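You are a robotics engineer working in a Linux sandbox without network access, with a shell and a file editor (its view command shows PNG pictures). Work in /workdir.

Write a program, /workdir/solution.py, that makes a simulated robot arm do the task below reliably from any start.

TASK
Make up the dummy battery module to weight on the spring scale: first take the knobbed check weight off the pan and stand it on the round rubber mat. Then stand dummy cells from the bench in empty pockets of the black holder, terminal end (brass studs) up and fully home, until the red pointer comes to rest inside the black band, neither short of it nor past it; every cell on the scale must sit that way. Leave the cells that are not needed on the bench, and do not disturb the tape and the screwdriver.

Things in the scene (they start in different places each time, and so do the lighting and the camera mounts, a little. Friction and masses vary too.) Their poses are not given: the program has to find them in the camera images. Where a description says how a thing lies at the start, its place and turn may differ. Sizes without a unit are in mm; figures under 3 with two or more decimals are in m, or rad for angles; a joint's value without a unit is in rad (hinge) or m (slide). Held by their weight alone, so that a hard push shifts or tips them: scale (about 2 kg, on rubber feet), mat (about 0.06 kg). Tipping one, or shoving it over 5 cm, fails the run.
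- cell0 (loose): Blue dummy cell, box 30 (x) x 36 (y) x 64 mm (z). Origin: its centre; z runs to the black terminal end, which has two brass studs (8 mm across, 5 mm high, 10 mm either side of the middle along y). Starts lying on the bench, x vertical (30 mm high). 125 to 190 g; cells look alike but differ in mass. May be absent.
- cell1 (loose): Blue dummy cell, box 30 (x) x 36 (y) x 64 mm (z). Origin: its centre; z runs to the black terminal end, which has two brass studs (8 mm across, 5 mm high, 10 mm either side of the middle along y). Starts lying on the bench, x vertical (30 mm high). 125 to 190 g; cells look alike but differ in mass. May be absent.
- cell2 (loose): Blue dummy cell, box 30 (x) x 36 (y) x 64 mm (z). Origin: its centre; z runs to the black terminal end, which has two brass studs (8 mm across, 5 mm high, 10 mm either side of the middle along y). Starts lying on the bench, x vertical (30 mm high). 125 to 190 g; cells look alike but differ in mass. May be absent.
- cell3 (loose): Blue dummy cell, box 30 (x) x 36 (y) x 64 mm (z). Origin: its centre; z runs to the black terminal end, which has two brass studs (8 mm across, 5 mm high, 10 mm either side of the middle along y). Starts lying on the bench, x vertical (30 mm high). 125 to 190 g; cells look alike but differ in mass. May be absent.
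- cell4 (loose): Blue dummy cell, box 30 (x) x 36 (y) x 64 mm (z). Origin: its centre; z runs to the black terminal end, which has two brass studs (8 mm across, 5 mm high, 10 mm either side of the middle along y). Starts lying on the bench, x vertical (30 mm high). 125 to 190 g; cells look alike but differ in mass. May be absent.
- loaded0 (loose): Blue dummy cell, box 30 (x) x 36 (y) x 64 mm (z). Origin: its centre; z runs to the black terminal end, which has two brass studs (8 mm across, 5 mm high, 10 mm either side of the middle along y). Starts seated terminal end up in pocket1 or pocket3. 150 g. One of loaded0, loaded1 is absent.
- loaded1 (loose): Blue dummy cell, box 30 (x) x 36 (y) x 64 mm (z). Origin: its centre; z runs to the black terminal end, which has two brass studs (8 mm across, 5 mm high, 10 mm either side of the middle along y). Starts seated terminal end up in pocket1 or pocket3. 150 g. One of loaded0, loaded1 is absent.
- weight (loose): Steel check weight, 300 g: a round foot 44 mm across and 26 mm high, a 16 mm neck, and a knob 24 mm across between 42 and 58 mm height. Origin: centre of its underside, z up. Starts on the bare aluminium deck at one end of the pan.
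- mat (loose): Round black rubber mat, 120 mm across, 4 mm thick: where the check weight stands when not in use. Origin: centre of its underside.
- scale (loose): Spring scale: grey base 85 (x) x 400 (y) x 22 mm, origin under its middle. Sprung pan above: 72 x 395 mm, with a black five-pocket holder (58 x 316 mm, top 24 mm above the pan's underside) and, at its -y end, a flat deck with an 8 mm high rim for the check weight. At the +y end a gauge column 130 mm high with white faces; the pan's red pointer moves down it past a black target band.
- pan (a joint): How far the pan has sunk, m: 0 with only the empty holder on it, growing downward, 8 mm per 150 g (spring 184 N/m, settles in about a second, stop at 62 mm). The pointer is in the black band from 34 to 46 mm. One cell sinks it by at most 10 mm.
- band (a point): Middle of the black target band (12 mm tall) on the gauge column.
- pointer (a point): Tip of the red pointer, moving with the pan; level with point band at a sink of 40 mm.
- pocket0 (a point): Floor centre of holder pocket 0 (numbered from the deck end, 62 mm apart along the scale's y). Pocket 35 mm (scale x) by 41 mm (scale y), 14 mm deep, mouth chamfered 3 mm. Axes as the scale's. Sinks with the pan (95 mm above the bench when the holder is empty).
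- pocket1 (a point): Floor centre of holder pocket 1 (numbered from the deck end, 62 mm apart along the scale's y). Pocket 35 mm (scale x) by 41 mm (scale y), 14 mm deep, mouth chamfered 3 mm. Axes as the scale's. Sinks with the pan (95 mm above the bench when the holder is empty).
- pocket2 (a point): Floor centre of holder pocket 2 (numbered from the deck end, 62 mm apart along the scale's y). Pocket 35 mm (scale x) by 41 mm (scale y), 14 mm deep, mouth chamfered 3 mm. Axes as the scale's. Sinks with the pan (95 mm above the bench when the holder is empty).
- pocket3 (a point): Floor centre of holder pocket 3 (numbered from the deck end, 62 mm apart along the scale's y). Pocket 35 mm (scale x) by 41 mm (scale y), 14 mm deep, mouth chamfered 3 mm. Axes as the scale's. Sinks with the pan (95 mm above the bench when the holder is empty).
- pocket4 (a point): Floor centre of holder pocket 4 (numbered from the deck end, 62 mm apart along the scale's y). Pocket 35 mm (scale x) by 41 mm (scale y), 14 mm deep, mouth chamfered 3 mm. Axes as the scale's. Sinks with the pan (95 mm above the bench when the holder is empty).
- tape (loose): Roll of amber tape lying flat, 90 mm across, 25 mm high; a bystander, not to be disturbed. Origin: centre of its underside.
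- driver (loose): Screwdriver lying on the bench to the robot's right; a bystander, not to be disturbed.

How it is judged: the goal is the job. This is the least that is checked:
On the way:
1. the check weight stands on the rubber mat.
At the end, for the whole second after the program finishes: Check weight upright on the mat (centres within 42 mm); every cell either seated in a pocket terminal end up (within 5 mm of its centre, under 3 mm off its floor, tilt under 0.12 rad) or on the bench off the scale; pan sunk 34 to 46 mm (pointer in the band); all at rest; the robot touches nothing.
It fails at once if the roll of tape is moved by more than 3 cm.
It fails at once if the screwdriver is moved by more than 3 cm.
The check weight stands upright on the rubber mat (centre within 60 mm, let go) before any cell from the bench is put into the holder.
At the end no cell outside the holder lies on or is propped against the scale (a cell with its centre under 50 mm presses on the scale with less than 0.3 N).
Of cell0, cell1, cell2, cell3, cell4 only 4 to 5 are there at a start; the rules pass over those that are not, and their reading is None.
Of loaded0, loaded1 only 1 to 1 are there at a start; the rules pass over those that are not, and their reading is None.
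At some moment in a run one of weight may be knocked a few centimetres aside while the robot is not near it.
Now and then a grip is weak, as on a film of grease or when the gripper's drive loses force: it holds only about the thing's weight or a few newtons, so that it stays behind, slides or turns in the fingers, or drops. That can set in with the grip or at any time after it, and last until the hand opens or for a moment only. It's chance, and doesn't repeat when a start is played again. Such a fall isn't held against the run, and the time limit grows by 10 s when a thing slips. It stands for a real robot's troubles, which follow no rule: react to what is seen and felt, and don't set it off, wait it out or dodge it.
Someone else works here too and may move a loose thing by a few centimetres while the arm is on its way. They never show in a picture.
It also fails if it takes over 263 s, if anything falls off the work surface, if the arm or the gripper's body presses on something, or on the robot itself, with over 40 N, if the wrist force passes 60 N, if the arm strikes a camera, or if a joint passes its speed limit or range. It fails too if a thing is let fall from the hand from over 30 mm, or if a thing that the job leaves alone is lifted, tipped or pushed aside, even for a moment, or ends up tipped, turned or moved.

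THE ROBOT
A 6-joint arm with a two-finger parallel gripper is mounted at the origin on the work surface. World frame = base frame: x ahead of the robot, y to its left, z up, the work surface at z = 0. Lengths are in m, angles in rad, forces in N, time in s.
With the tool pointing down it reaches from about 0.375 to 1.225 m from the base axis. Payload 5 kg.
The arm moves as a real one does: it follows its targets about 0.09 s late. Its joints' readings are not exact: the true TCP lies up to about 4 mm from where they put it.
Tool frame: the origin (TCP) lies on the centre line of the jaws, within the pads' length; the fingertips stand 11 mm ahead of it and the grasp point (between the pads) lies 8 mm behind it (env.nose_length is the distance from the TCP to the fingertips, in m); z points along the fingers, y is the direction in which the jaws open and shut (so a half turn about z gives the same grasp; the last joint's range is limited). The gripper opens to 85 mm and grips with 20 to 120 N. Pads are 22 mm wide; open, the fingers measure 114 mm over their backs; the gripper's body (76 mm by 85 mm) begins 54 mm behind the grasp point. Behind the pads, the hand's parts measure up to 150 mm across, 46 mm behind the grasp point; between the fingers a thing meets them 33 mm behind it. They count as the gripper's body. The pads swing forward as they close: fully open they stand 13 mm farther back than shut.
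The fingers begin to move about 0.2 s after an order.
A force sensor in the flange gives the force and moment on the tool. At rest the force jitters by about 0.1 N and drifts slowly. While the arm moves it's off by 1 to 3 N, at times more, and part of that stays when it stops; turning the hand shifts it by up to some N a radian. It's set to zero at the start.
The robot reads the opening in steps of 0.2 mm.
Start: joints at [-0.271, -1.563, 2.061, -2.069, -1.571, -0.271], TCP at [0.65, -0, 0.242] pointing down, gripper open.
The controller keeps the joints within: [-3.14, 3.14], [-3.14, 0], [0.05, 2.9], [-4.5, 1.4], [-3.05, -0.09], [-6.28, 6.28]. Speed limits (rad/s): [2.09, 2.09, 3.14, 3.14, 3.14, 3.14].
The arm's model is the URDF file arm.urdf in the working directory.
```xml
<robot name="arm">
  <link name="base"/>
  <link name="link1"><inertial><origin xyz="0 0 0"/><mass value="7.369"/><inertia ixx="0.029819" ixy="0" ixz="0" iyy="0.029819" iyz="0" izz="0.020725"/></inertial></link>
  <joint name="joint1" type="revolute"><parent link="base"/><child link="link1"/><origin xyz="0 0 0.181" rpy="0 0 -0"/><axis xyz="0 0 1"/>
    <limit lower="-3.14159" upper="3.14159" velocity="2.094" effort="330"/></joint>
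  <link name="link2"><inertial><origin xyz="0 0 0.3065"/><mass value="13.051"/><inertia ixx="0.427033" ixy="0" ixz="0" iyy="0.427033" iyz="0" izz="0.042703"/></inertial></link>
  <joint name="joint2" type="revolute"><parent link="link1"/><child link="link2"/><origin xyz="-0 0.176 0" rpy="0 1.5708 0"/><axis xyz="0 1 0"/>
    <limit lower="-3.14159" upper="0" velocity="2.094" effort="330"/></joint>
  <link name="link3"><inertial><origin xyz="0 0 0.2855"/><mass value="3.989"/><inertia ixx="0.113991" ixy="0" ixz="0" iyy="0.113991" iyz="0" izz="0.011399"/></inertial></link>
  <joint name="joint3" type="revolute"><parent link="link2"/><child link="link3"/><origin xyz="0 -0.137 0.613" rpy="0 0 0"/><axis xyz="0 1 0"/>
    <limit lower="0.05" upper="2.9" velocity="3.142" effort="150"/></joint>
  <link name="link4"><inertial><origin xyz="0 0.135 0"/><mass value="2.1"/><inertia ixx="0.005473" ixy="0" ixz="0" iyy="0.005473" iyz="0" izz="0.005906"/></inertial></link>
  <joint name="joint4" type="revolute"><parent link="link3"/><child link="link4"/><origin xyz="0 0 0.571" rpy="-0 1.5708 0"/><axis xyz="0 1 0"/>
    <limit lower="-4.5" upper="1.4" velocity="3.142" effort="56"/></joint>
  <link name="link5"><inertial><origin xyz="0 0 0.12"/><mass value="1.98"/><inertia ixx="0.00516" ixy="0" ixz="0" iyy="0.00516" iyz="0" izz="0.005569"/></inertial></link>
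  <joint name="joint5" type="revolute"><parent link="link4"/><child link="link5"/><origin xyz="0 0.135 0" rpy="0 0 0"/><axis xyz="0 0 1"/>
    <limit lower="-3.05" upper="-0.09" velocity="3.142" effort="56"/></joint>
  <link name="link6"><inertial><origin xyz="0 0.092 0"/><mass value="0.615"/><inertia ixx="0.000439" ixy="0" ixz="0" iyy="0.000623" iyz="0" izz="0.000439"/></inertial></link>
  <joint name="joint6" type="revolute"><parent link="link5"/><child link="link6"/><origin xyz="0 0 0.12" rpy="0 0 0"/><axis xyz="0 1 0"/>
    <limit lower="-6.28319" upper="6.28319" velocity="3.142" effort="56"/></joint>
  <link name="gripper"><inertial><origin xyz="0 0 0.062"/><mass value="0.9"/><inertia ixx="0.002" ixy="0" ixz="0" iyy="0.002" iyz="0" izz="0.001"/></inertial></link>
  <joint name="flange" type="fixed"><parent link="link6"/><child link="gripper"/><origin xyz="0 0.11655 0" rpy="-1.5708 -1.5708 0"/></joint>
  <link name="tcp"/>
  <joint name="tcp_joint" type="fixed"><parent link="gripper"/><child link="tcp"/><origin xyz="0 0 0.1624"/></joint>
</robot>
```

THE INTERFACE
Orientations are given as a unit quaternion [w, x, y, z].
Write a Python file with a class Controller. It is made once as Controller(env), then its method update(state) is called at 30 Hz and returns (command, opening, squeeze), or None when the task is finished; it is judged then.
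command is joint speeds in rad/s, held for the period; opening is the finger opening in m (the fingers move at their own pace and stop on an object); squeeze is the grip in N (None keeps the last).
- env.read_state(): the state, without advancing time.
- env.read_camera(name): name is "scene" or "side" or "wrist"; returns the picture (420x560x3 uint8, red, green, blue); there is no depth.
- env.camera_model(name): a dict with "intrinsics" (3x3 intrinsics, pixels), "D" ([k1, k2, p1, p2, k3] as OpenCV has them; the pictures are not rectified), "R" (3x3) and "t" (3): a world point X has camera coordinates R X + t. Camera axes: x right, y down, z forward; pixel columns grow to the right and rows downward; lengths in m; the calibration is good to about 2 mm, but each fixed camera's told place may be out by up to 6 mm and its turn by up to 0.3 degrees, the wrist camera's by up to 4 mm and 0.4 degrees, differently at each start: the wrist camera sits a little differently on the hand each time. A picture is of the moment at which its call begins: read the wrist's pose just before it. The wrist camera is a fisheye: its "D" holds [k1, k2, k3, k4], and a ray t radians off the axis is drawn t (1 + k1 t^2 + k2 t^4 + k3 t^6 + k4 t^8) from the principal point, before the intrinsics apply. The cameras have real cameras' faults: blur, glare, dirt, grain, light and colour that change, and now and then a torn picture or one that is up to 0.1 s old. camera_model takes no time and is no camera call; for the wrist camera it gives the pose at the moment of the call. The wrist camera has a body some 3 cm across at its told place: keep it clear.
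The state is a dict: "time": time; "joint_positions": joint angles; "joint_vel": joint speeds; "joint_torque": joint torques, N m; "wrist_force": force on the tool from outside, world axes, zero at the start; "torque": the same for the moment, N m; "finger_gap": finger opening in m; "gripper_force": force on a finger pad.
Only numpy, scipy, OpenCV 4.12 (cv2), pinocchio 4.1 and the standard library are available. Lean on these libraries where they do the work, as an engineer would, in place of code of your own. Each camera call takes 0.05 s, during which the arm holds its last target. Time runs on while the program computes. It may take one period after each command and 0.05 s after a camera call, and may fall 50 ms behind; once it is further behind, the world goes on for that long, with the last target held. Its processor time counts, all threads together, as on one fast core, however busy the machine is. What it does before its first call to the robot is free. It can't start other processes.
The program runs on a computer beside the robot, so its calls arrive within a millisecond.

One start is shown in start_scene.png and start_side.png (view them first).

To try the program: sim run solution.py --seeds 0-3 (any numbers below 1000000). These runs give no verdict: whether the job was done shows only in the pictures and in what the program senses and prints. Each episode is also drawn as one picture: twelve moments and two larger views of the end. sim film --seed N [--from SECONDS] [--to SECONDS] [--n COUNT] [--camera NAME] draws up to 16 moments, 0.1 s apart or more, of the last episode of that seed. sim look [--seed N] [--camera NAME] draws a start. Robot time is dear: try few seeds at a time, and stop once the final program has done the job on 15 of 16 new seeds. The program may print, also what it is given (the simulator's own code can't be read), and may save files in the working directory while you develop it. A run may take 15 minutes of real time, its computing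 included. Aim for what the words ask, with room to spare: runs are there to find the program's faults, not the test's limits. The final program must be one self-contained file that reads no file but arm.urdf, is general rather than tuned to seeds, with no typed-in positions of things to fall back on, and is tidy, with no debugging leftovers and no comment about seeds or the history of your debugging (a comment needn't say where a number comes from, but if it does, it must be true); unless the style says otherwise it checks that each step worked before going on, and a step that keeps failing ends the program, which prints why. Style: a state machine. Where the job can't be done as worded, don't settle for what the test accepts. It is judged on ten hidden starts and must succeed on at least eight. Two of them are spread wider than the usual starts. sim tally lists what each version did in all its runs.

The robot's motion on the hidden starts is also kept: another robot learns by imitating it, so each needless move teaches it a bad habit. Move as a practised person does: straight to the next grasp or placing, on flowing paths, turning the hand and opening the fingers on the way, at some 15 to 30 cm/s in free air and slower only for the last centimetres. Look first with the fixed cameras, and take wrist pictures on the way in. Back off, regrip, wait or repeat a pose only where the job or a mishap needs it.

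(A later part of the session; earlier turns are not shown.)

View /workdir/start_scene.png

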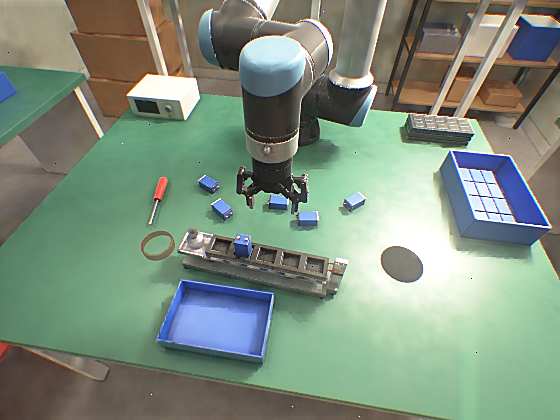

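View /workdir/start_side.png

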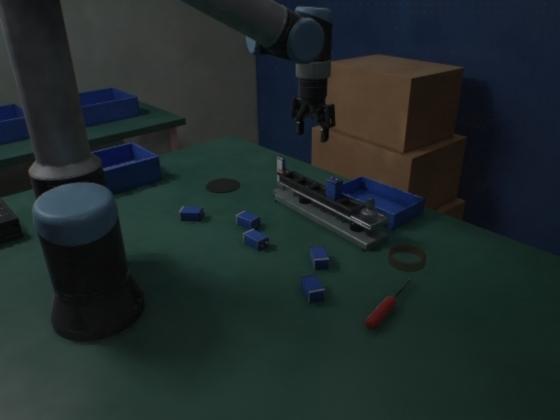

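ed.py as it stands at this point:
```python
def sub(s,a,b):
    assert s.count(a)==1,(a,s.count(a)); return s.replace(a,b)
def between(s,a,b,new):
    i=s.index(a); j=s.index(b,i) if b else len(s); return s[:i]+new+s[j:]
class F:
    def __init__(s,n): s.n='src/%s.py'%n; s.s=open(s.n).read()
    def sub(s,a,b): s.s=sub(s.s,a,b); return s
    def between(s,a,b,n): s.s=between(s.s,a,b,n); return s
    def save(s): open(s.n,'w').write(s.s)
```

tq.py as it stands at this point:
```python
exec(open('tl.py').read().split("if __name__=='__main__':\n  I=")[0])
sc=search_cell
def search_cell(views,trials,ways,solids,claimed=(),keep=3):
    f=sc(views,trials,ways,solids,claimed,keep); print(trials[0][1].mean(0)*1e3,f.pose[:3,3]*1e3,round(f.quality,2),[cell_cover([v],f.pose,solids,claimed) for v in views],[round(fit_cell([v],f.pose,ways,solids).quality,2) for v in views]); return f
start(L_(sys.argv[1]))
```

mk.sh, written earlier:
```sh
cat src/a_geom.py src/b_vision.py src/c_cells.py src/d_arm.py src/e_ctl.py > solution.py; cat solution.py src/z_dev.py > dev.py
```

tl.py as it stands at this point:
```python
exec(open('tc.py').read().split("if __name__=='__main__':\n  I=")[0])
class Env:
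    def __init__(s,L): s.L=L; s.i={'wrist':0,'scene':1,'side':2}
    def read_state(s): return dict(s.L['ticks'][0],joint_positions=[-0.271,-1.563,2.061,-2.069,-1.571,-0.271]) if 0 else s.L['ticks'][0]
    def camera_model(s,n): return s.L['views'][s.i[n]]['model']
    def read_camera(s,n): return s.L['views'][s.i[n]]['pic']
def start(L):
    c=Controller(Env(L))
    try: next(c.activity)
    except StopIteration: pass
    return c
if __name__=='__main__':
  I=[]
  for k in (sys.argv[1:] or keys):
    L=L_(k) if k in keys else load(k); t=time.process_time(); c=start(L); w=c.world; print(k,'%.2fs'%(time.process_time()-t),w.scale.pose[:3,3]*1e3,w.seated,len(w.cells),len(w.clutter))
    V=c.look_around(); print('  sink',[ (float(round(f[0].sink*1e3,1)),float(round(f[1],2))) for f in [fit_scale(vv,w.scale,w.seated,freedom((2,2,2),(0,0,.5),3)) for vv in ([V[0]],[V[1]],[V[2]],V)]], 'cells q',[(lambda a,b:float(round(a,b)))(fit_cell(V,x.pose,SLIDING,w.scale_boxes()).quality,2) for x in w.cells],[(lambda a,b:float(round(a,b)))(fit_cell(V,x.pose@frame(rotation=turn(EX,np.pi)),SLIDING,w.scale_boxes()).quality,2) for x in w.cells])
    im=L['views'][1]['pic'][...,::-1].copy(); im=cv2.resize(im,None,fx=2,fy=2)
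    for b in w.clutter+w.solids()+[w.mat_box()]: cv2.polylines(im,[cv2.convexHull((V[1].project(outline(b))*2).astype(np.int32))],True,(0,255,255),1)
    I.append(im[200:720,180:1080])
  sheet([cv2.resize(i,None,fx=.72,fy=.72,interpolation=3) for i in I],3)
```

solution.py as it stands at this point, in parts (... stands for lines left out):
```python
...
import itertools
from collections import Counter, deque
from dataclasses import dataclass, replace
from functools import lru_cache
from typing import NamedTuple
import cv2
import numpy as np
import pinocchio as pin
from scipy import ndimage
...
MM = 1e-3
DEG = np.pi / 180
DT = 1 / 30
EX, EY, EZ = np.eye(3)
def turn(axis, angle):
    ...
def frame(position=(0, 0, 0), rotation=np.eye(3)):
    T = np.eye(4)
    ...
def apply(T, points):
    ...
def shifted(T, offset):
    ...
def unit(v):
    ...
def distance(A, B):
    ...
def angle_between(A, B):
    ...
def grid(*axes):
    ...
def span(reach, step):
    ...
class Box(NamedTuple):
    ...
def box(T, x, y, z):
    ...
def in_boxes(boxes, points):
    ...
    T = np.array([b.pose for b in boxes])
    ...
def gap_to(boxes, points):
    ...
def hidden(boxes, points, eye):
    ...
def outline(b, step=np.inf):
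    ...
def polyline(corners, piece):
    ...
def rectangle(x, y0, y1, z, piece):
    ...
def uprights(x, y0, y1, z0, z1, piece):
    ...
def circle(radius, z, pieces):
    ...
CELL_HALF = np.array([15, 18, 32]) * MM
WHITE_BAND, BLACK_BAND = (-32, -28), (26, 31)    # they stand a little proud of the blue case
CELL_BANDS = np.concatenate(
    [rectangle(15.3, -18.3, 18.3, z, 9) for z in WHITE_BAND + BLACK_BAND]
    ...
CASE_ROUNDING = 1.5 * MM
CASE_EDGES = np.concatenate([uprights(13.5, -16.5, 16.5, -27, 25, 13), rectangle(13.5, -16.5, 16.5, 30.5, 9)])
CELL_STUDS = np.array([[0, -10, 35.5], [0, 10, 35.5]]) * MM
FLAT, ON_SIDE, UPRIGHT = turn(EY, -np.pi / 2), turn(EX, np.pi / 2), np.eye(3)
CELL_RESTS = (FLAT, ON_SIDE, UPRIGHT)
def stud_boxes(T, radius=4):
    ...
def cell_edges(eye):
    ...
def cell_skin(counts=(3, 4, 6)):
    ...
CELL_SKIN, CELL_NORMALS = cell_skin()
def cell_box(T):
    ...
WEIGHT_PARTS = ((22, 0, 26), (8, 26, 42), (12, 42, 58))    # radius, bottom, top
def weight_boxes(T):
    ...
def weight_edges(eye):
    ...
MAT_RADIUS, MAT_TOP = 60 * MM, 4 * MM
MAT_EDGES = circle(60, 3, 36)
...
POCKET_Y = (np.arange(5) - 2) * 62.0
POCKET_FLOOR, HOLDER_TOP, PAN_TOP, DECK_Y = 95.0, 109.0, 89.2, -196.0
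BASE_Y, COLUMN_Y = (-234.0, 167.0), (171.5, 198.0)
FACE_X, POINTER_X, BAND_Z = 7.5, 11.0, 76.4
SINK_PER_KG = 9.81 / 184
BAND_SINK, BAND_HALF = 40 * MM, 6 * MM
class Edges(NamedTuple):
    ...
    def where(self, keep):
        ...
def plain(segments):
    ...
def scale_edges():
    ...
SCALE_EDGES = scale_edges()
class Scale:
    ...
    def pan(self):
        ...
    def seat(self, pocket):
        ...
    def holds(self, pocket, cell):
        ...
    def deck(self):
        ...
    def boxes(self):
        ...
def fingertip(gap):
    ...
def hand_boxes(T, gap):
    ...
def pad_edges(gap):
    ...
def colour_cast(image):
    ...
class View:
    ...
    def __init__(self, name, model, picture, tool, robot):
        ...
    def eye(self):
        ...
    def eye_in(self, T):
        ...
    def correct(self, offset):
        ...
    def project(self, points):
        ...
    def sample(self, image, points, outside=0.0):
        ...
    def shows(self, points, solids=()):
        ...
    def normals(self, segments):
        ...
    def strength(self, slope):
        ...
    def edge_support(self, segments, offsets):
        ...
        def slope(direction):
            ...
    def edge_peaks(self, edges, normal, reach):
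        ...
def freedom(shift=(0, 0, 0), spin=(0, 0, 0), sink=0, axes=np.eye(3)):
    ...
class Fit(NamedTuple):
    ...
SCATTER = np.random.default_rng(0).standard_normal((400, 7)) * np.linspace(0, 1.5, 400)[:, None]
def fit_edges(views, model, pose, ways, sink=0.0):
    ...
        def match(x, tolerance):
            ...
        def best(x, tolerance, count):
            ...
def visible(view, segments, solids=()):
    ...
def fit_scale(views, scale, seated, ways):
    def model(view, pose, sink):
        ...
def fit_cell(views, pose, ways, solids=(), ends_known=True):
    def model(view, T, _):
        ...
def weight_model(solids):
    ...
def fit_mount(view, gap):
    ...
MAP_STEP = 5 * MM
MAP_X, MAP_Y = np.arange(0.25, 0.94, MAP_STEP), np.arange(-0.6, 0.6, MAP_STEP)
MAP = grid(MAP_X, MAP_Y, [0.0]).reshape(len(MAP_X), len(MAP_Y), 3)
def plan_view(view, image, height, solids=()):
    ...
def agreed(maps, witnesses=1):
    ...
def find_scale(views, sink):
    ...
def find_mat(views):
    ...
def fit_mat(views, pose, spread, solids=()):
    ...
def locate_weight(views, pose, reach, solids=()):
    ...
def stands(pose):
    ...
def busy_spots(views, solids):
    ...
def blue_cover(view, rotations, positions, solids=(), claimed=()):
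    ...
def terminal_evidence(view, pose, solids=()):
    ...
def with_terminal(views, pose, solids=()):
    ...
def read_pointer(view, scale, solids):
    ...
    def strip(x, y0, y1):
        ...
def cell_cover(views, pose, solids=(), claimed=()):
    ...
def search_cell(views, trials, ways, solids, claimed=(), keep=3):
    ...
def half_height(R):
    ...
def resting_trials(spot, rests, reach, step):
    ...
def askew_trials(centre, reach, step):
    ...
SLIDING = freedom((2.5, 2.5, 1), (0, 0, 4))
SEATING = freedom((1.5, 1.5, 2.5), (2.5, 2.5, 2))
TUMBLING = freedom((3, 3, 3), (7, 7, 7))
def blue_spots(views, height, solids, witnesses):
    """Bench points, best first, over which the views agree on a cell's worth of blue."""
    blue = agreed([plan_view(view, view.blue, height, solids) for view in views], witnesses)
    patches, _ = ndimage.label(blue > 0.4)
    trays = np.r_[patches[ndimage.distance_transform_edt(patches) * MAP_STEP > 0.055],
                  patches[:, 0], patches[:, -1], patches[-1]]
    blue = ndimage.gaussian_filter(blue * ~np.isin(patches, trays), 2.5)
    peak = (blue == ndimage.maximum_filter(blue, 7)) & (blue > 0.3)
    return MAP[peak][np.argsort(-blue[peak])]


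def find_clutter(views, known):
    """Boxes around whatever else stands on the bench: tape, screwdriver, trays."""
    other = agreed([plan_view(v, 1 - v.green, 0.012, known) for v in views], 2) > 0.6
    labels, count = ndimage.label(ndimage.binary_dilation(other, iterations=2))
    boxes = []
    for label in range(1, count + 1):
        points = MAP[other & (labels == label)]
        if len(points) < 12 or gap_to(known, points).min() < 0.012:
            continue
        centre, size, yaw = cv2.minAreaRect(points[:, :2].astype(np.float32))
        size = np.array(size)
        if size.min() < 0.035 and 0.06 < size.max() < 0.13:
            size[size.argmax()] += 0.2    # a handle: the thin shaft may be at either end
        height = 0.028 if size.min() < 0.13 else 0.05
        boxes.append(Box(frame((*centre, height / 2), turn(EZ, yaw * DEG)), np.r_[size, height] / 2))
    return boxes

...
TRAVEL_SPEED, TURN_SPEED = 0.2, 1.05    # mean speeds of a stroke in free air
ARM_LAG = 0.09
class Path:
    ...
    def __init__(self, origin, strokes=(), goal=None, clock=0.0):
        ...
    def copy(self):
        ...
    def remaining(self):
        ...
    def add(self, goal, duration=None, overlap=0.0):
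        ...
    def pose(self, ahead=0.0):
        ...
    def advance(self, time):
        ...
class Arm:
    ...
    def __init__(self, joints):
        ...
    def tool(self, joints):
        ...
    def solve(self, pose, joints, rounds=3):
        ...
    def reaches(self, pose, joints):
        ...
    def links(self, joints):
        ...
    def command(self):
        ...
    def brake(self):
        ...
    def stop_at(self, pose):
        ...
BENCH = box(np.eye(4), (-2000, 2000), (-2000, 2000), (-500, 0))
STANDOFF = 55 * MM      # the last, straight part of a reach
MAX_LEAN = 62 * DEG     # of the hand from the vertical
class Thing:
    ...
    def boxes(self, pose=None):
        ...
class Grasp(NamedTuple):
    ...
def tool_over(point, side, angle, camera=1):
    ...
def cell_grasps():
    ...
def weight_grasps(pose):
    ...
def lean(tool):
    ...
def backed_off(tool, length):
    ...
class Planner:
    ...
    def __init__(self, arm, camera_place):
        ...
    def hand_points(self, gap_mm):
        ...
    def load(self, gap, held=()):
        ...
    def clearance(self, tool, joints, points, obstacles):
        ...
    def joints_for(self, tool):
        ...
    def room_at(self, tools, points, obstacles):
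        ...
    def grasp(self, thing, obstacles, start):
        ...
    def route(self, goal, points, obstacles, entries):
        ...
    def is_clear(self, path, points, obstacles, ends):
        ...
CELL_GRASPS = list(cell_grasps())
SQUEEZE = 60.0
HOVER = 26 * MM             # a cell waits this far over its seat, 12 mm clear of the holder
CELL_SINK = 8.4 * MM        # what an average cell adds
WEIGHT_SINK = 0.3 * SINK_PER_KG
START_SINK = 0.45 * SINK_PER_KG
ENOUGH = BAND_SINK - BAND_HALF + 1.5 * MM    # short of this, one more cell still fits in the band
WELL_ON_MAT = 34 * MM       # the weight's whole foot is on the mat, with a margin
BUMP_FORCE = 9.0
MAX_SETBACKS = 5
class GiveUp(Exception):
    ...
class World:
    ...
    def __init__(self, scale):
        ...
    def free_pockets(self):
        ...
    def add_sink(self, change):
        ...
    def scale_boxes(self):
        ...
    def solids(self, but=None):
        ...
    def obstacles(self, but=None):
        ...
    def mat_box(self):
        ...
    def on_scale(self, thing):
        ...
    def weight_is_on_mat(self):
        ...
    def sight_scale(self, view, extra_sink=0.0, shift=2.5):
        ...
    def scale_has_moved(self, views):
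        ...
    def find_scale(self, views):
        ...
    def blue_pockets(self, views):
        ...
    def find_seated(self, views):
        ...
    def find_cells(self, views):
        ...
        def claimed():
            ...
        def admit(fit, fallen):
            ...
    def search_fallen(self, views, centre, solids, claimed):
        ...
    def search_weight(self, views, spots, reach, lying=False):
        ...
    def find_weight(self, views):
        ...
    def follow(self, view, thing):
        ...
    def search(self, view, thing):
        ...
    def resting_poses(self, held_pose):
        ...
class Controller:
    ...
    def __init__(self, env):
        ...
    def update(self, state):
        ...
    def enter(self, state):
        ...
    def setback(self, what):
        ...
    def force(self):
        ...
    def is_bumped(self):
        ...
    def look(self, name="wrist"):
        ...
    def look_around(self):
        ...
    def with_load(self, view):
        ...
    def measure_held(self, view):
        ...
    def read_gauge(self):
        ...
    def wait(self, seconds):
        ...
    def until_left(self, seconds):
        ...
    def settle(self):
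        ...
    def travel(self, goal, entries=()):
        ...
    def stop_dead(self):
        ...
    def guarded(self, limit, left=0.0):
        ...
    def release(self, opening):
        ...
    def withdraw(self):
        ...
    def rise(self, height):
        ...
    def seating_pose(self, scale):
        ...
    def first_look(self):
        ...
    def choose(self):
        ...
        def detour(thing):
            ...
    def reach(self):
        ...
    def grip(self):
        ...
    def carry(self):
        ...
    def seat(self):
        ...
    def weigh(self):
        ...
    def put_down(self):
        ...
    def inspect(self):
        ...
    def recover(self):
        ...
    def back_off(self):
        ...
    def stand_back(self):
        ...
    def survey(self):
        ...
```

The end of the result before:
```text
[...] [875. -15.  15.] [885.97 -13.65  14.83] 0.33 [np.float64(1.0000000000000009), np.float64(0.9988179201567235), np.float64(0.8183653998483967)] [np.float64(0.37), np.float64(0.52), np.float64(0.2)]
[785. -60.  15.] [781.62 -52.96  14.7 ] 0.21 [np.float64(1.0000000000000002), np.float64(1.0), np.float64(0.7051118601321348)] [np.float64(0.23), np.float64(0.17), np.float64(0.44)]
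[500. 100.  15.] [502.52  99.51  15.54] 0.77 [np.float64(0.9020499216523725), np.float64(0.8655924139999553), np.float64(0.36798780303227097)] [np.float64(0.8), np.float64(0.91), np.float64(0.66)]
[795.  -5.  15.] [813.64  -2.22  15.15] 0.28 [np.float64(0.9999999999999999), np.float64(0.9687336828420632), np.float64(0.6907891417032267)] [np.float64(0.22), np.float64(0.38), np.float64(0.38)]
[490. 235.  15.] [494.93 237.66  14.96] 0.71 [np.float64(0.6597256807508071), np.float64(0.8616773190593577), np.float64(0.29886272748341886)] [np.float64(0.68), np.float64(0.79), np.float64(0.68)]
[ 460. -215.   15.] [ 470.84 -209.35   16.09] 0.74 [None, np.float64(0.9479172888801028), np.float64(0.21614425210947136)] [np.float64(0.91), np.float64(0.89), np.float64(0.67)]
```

```bash
cd /workdir && cat > p4.py <<'E'
from ed import *
c=F('c_cells')
c.between("    blue = agreed([plan_view(view, view.blue","    peak =",'''    maps = [plan_view(view, view.blue, height, solids) for view in views]
    patches, _ = ndimage.label(np.nansum(maps, 0) > 0.55 * np.isfinite(maps).sum(0))
    trays = np.r_[patches[ndimage.distance_transform_edt(patches) * MAP_STEP > 0.06],
                  patches[:, 0], patches[:, -1], patches[-1]]
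    blue = ndimage.gaussian_filter(agreed(maps, witnesses) * ~np.isin(patches, trays), 2.5)
''').save()
E
python3 p4.py; sh mk.sh; python3 tq.py 24339 | cut -c1-70;  python3 tl.py | grep -v sink
```

View /workdir/z.png

```text
[500. 100.  15.] [502.52  99.51  15.54] 0.77 [np.float64(0.90204992165
[490. 235.  15.] [494.93 237.66  14.96] 0.71 [np.float64(0.65972568075
[ 460. -215.   15.] [ 470.84 -209.35   16.09] 0.74 [None, np.float64(0
[475. -55.  15.] [485.66 -44.1   15.2 ] 0.76 [np.float64(0.94219686879
[ 445. -360.   15.] [ 463.67 -340.68   15.66] 0.58 [np.float64(0.88102
97168 0.90s [661.52 -23.17  -0.21] [3] 5 4
19730 0.81s [606.81  -5.48  -2.2 ] [3] 5 4
23083 0.75s [646.87 -44.61   2.04] [1] 4 4
01527 0.94s [649.65  28.25  -0.34] [1] 5 4
26462 0.83s [655.19  19.41  -0.29] [3] 4 4
25262 0.86s [622.44  59.85   0.36] [1] 5 4
48104 0.88s [654.63 -28.38   1.93] [3] 4 4
24339 0.89s [641.01  18.38   0.79] [1] 5 5
17278 0.90s [626.66   4.67  -2.12] [1] 5 4
```

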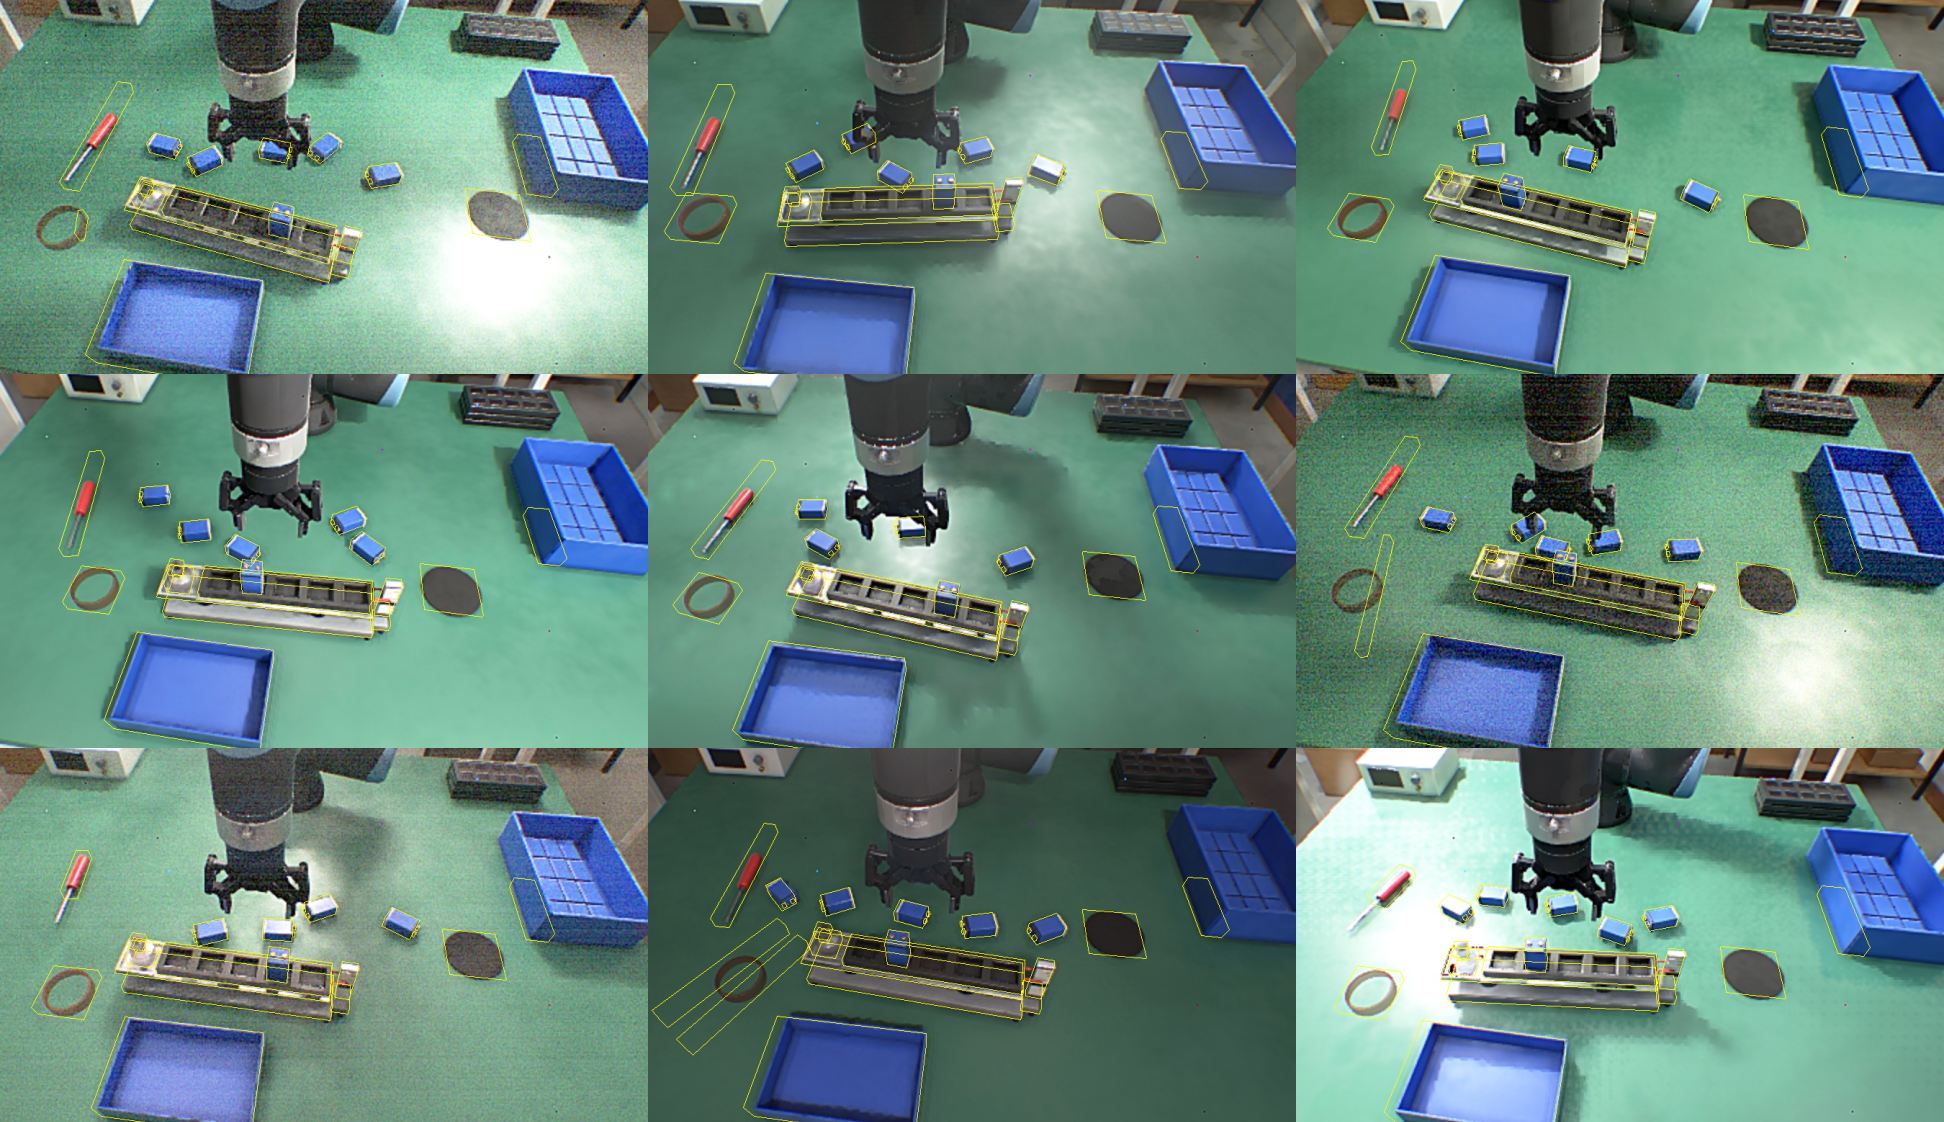

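```bash
cd /workdir && cat > p5.py <<'E'
from ed import *
c=F('c_cells')
c.sub("0.012, known) for v in views], 2) > 0.6","0.012, known) for v in views], 2) > 0.45\n    red = agreed([plan_view(v, v.red, 0.012, known) for v in views], 2) > 0.3")
c.sub("if size.min() < 0.035 and 0.06 < size.max() < 0.13:","if red[labels == label].sum() > 0.25 * len(points) and size.min() < 0.045:")
c.sub("# a handle: the thin shaft may be at either end","# the screwdriver's handle; its shaft is too thin to show").save()
E
python3 p5.py; sh mk.sh; python3 tl.py | grep -v sink
cat > tg.py <<'E'
exec(open('tl.py').read().split("if __name__=='__main__':\n  I=")[0])
for k in keys:
    c=start(L_(k)); w=c.world; w.weight=None; print(k)
    for x in w.cells:
        out=[]
        for g in CELL_GRASPS:
            T=x.pose@g.tool
            if g.cost<4.9 and lean(T)<57*DEG or (g.width>.033 and 10<lean(T)/DEG<20 and g.cost<5):
                out.append('%.0f/%.1f:%.0f'%(lean(T)/DEG,g.cost,1e3*c.planner.room_at([backed_off(T,d) for d in (STANDOFF,STANDOFF/2,0)],c.planner.load(.048),[b for b in w.obstacles(x) if b.pose is not None])))
        print('  ',(x.pose[:3,3]*1e3).round(),'dir %.0f'%(np.arctan2(x.pose[1,2],x.pose[0,2])/DEG),*out)
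E
python3 tg.py
```

View /workdir/z.png

```text
97168 0.94s [661.52 -23.17  -0.21] [3] 5 4
19730 0.89s [606.81  -5.48  -2.2 ] [3] 5 4
23083 0.83s [646.87 -44.61   2.04] [1] 4 4
01527 0.85s [649.65  28.25  -0.34] [1] 5 4
26462 0.79s [655.19  19.41  -0.29] [3] 4 4
25262 0.91s [622.44  59.85   0.36] [1] 5 4
48104 0.86s [654.63 -28.38   1.93] [3] 4 4
24339 0.91s [641.01  18.38   0.79] [1] 5 6
17278 0.91s [626.66   4.67  -2.12] [1] 5 4
97168
   [ 494. -156.   16.] dir -49 55/0.2:-1 45/0.0:3 38/0.2:7 31/0.3:10 15/4.8:12 55/1.8:-1 45/1.5:3 38/1.7:7 31/1.9:10
   [ 465. -259.   16.] dir 79 55/0.2:-3 45/0.0:9 38/0.2:10 31/0.3:10 15/4.8:12 55/1.8:-3 45/1.5:9 38/1.7:10 31/1.9:10
   [470. 238.  16.] dir -70 55/0.2:9 45/0.0:9 38/0.2:10 31/0.3:10 15/4.8:12 55/1.8:9 45/1.5:9 38/1.7:10 31/1.9:10
   [412. 102.  16.] dir -37 55/0.2:-4 45/0.0:8 38/0.2:10 31/0.3:10 15/4.8:12 55/1.8:-4 45/1.5:8 38/1.7:10 31/1.9:10
   [438.  -7.  16.] dir 86 55/0.2:-3 45/0.0:9 38/0.2:10 31/0.3:10 15/4.8:12 55/1.8:-3 45/1.5:9 38/1.7:10 31/1.9:10
19730
   [ 407. -144.   15.] dir -52 55/0.2:8 45/0.0:8 38/0.2:9 31/0.3:9 15/4.8:11 55/1.8:-10 45/1.5:8 38/1.7:9 31/1.9:9
   [ 499. -244.   15.] dir -50 55/0.2:8 45/0.0:8 38/0.2:9 31/0.3:9 15/4.8:11 55/1.8:1 45/1.5:8 38/1.7:9 31/1.9:9
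   [415. 120.  15.] dir -66 55/0.2:9 45/0.0:9 38/0.2:9 31/0.3:10 15/4.8:12 55/1.8:0 45/1.5:9 38/1.7:9 31/1.9:10
   [508. -49.  15.] dir 62 55/0.2:-26 45/0.0:-26 38/0.2:-13 31/0.3:-10 15/4.8:3 55/1.8:-26 45/1.5:-26 38/1.7:-13 31/1.9:-10
   [456. 272.  15.] dir 69 55/0.2:8 45/0.0:8 38/0.2:9 31/0.3:9 15/4.8:11 55/1.8:8 45/1.5:8 38/1.7:9 31/1.9:9
23083
   [ 410. -271.   15.] dir -65 55/0.2:9 45/0.0:9 38/0.2:9 31/0.3:10 15/4.8:12 55/1.8:9 45/1.5:9 38/1.7:9 31/1.9:10
   [ 487. -211.   16.] dir -76 55/0.2:7 45/0.0:9 38/0.2:10 31/0.3:10 15/4.8:12 55/1.8:7 45/1.5:9 38/1.7:10 31/1.9:10
   [468.  -6.  15.] dir 82 55/0.2:9 45/0.0:9 38/0.2:9 31/0.3:10 15/4.8:12 55/1.8:9 45/1.5:9 38/1.7:9 31/1.9:10
   [528. 255.  15.] dir 67 55/0.2:8 45/0.0:8 38/0.2:9 31/0.3:9 15/4.8:11 55/1.8:8 45/1.5:8 38/1.7:9 31/1.9:9
01527
   [ 397. -321.   15.] dir -75 55/0.2:9 45/0.0:9 38/0.2:9 31/0.3:10 15/4.8:12 55/1.8:-5 45/1.5:9 38/1.7:9 31/1.9:10
   [ 490. -196.   15.] dir -74 55/0.2:8 45/0.0:8 38/0.2:9 31/0.3:9 15/4.8:11 55/1.8:8 45/1.5:8 38/1.7:9 31/1.9:9
   [411. 142.  15.] dir -57 55/0.2:9 45/0.0:9 38/0.2:9 31/0.3:10 15/4.8:11 55/1.8:9 45/1.5:9 38/1.7:9 31/1.9:10
   [529. -80.  15.] dir 66 55/0.2:-8 45/0.0:-5 38/0.2:3 31/0.3:6 15/4.8:12 55/1.8:-8 45/1.5:-7 38/1.7:-1 31/1.9:6
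   [485. 185.  14.] dir 51 55/0.2:8 45/0.0:8 38/0.2:8 31/0.3:9 15/4.8:11 55/1.8:8 45/1.5:8 38/1.7:8 31/1.9:9
26462
   [ 398. -264.   15.] dir -82 55/0.2:9 45/0.0:9 38/0.2:9 31/0.3:10 15/4.8:12 55/1.8:-4 45/1.5:9 38/1.7:9 31/1.9:10
   [ 498. -209.   15.] dir 64 55/0.2:-3 45/0.0:6 38/0.2:9 31/0.3:9 15/4.8:11 55/1.8:-3 45/1.5:6 38/1.7:9 31/1.9:9
   [493. 218.  15.] dir -61 55/0.2:-2 45/0.0:9 38/0.2:9 31/0.3:10 15/4.8:12 55/1.8:-2 45/1.5:9 38/1.7:9 31/1.9:10
   [425. -20.  16.] dir -77 55/0.2:9 45/0.0:9 38/0.2:10 31/0.3:10 15/4.8:12 55/1.8:9 45/1.5:9 38/1.7:10 31/1.9:10
25262
   [ 463. -110.   15.] dir -42 55/0.2:-2 45/0.0:2 38/0.2:9 31/0.3:10 15/4.8:9 55/1.8:-2 45/1.5:2 38/1.7:9 31/1.9:10
   [477.  63.  15.] dir -69 55/0.2:-3 45/0.0:9 38/0.2:9 31/0.3:10 15/4.8:12 55/1.8:-3 45/1.5:9 38/1.7:9 31/1.9:10
   [469. 233.  15.] dir -79 55/0.2:9 45/0.0:9 38/0.2:9 31/0.3:10 15/4.8:12 55/1.8:-14 45/1.5:9 38/1.7:9 31/1.9:10
   [ 476. -316.   15.] dir 84 55/0.2:9 45/0.0:9 38/0.2:9 31/0.3:10 15/4.8:12 55/1.8:3 45/1.5:9 38/1.7:9 31/1.9:10
   [515. -45.  14.] dir 81 55/0.2:-6 45/0.0:-3 38/0.2:-1 31/0.3:-0 15/4.8:1 55/1.8:-6 45/1.5:-3 38/1.7:-1 31/1.9:-0
48104
   [ 540. -124.   16.] dir -67 55/0.2:-3 45/0.0:-5 38/0.2:-7 31/0.3:-5 15/4.8:3 55/1.8:-3 45/1.5:-5 38/1.7:-7 31/1.9:-5
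   [467. 280.  16.] dir 62 55/0.2:9 45/0.0:9 38/0.2:10 31/0.3:10 15/4.8:12 55/1.8:9 45/1.5:9 38/1.7:10 31/1.9:10
   [446. 104.  16.] dir -60 55/0.2:-3 45/0.0:9 38/0.2:10 31/0.3:11 15/4.8:13 55/1.8:-3 45/1.5:9 38/1.7:10 31/1.9:11
   [516.  18.  16.] dir 93 55/0.2:0 45/0.0:9 38/0.2:10 31/0.3:11 15/4.8:13 55/1.8:0 45/1.5:9 38/1.7:10 31/1.9:11
24339
   [503. 100.  16.] dir -75 55/0.2:9 45/0.0:9 38/0.2:10 31/0.3:10 15/4.8:12 55/1.8:9 45/1.5:9 38/1.7:10 31/1.9:10
   [495. 238.  15.] dir -61 55/0.2:-2 45/0.0:9 38/0.2:9 31/0.3:9 15/4.8:11 55/1.8:-2 45/1.5:9 38/1.7:9 31/1.9:9
   [ 471. -209.   16.] dir -62 55/0.2:1 45/0.0:10 38/0.2:10 31/0.3:11 15/4.8:13 55/1.8:1 45/1.5:10 38/1.7:10 31/1.9:11
   [486. -44.  15.] dir 78 55/0.2:9 45/0.0:9 38/0.2:9 31/0.3:10 15/4.8:12 55/1.8:-7 45/1.5:9 38/1.7:9 31/1.9:10
   [ 464. -341.   16.] dir 46 55/0.2:9 45/0.0:9 38/0.2:10 31/0.3:10 15/4.8:12 55/1.8:-2 45/1.5:0 38/1.7:10 31/1.9:10
17278
   [433. 178.  14.] dir -68 55/0.2:-4 45/0.0:8 38/0.2:8 31/0.3:9 15/4.8:11 55/1.8:-4 45/1.5:8 38/1.7:8 31/1.9:9
   [483.  80.  15.] dir 73 55/0.2:2 45/0.0:7 38/0.2:9 31/0.3:9 15/4.8:11 55/1.8:2 45/1.5:7 38/1.7:9 31/1.9:9
   [423. -45.  15.] dir -70 55/0.2:9 45/0.0:9 38/0.2:9 31/0.3:10 15/4.8:12 55/1.8:9 45/1.5:9 38/1.7:9 31/1.9:10
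   [ 416. -210.   15.] dir -91 55/0.2:-3 45/0.0:3 38/0.2:7 31/0.3:9 15/4.8:11 55/1.8:-3 45/1.5:3 38/1.7:7 31/1.9:9
   [ 468. -282.   14.] dir 69 55/0.2:-1 45/0.0:2 38/0.2:7 31/0.3:8 15/4.8:11 55/1.8:-1 45/1.5:2 38/1.7:7 31/1.9:8
```

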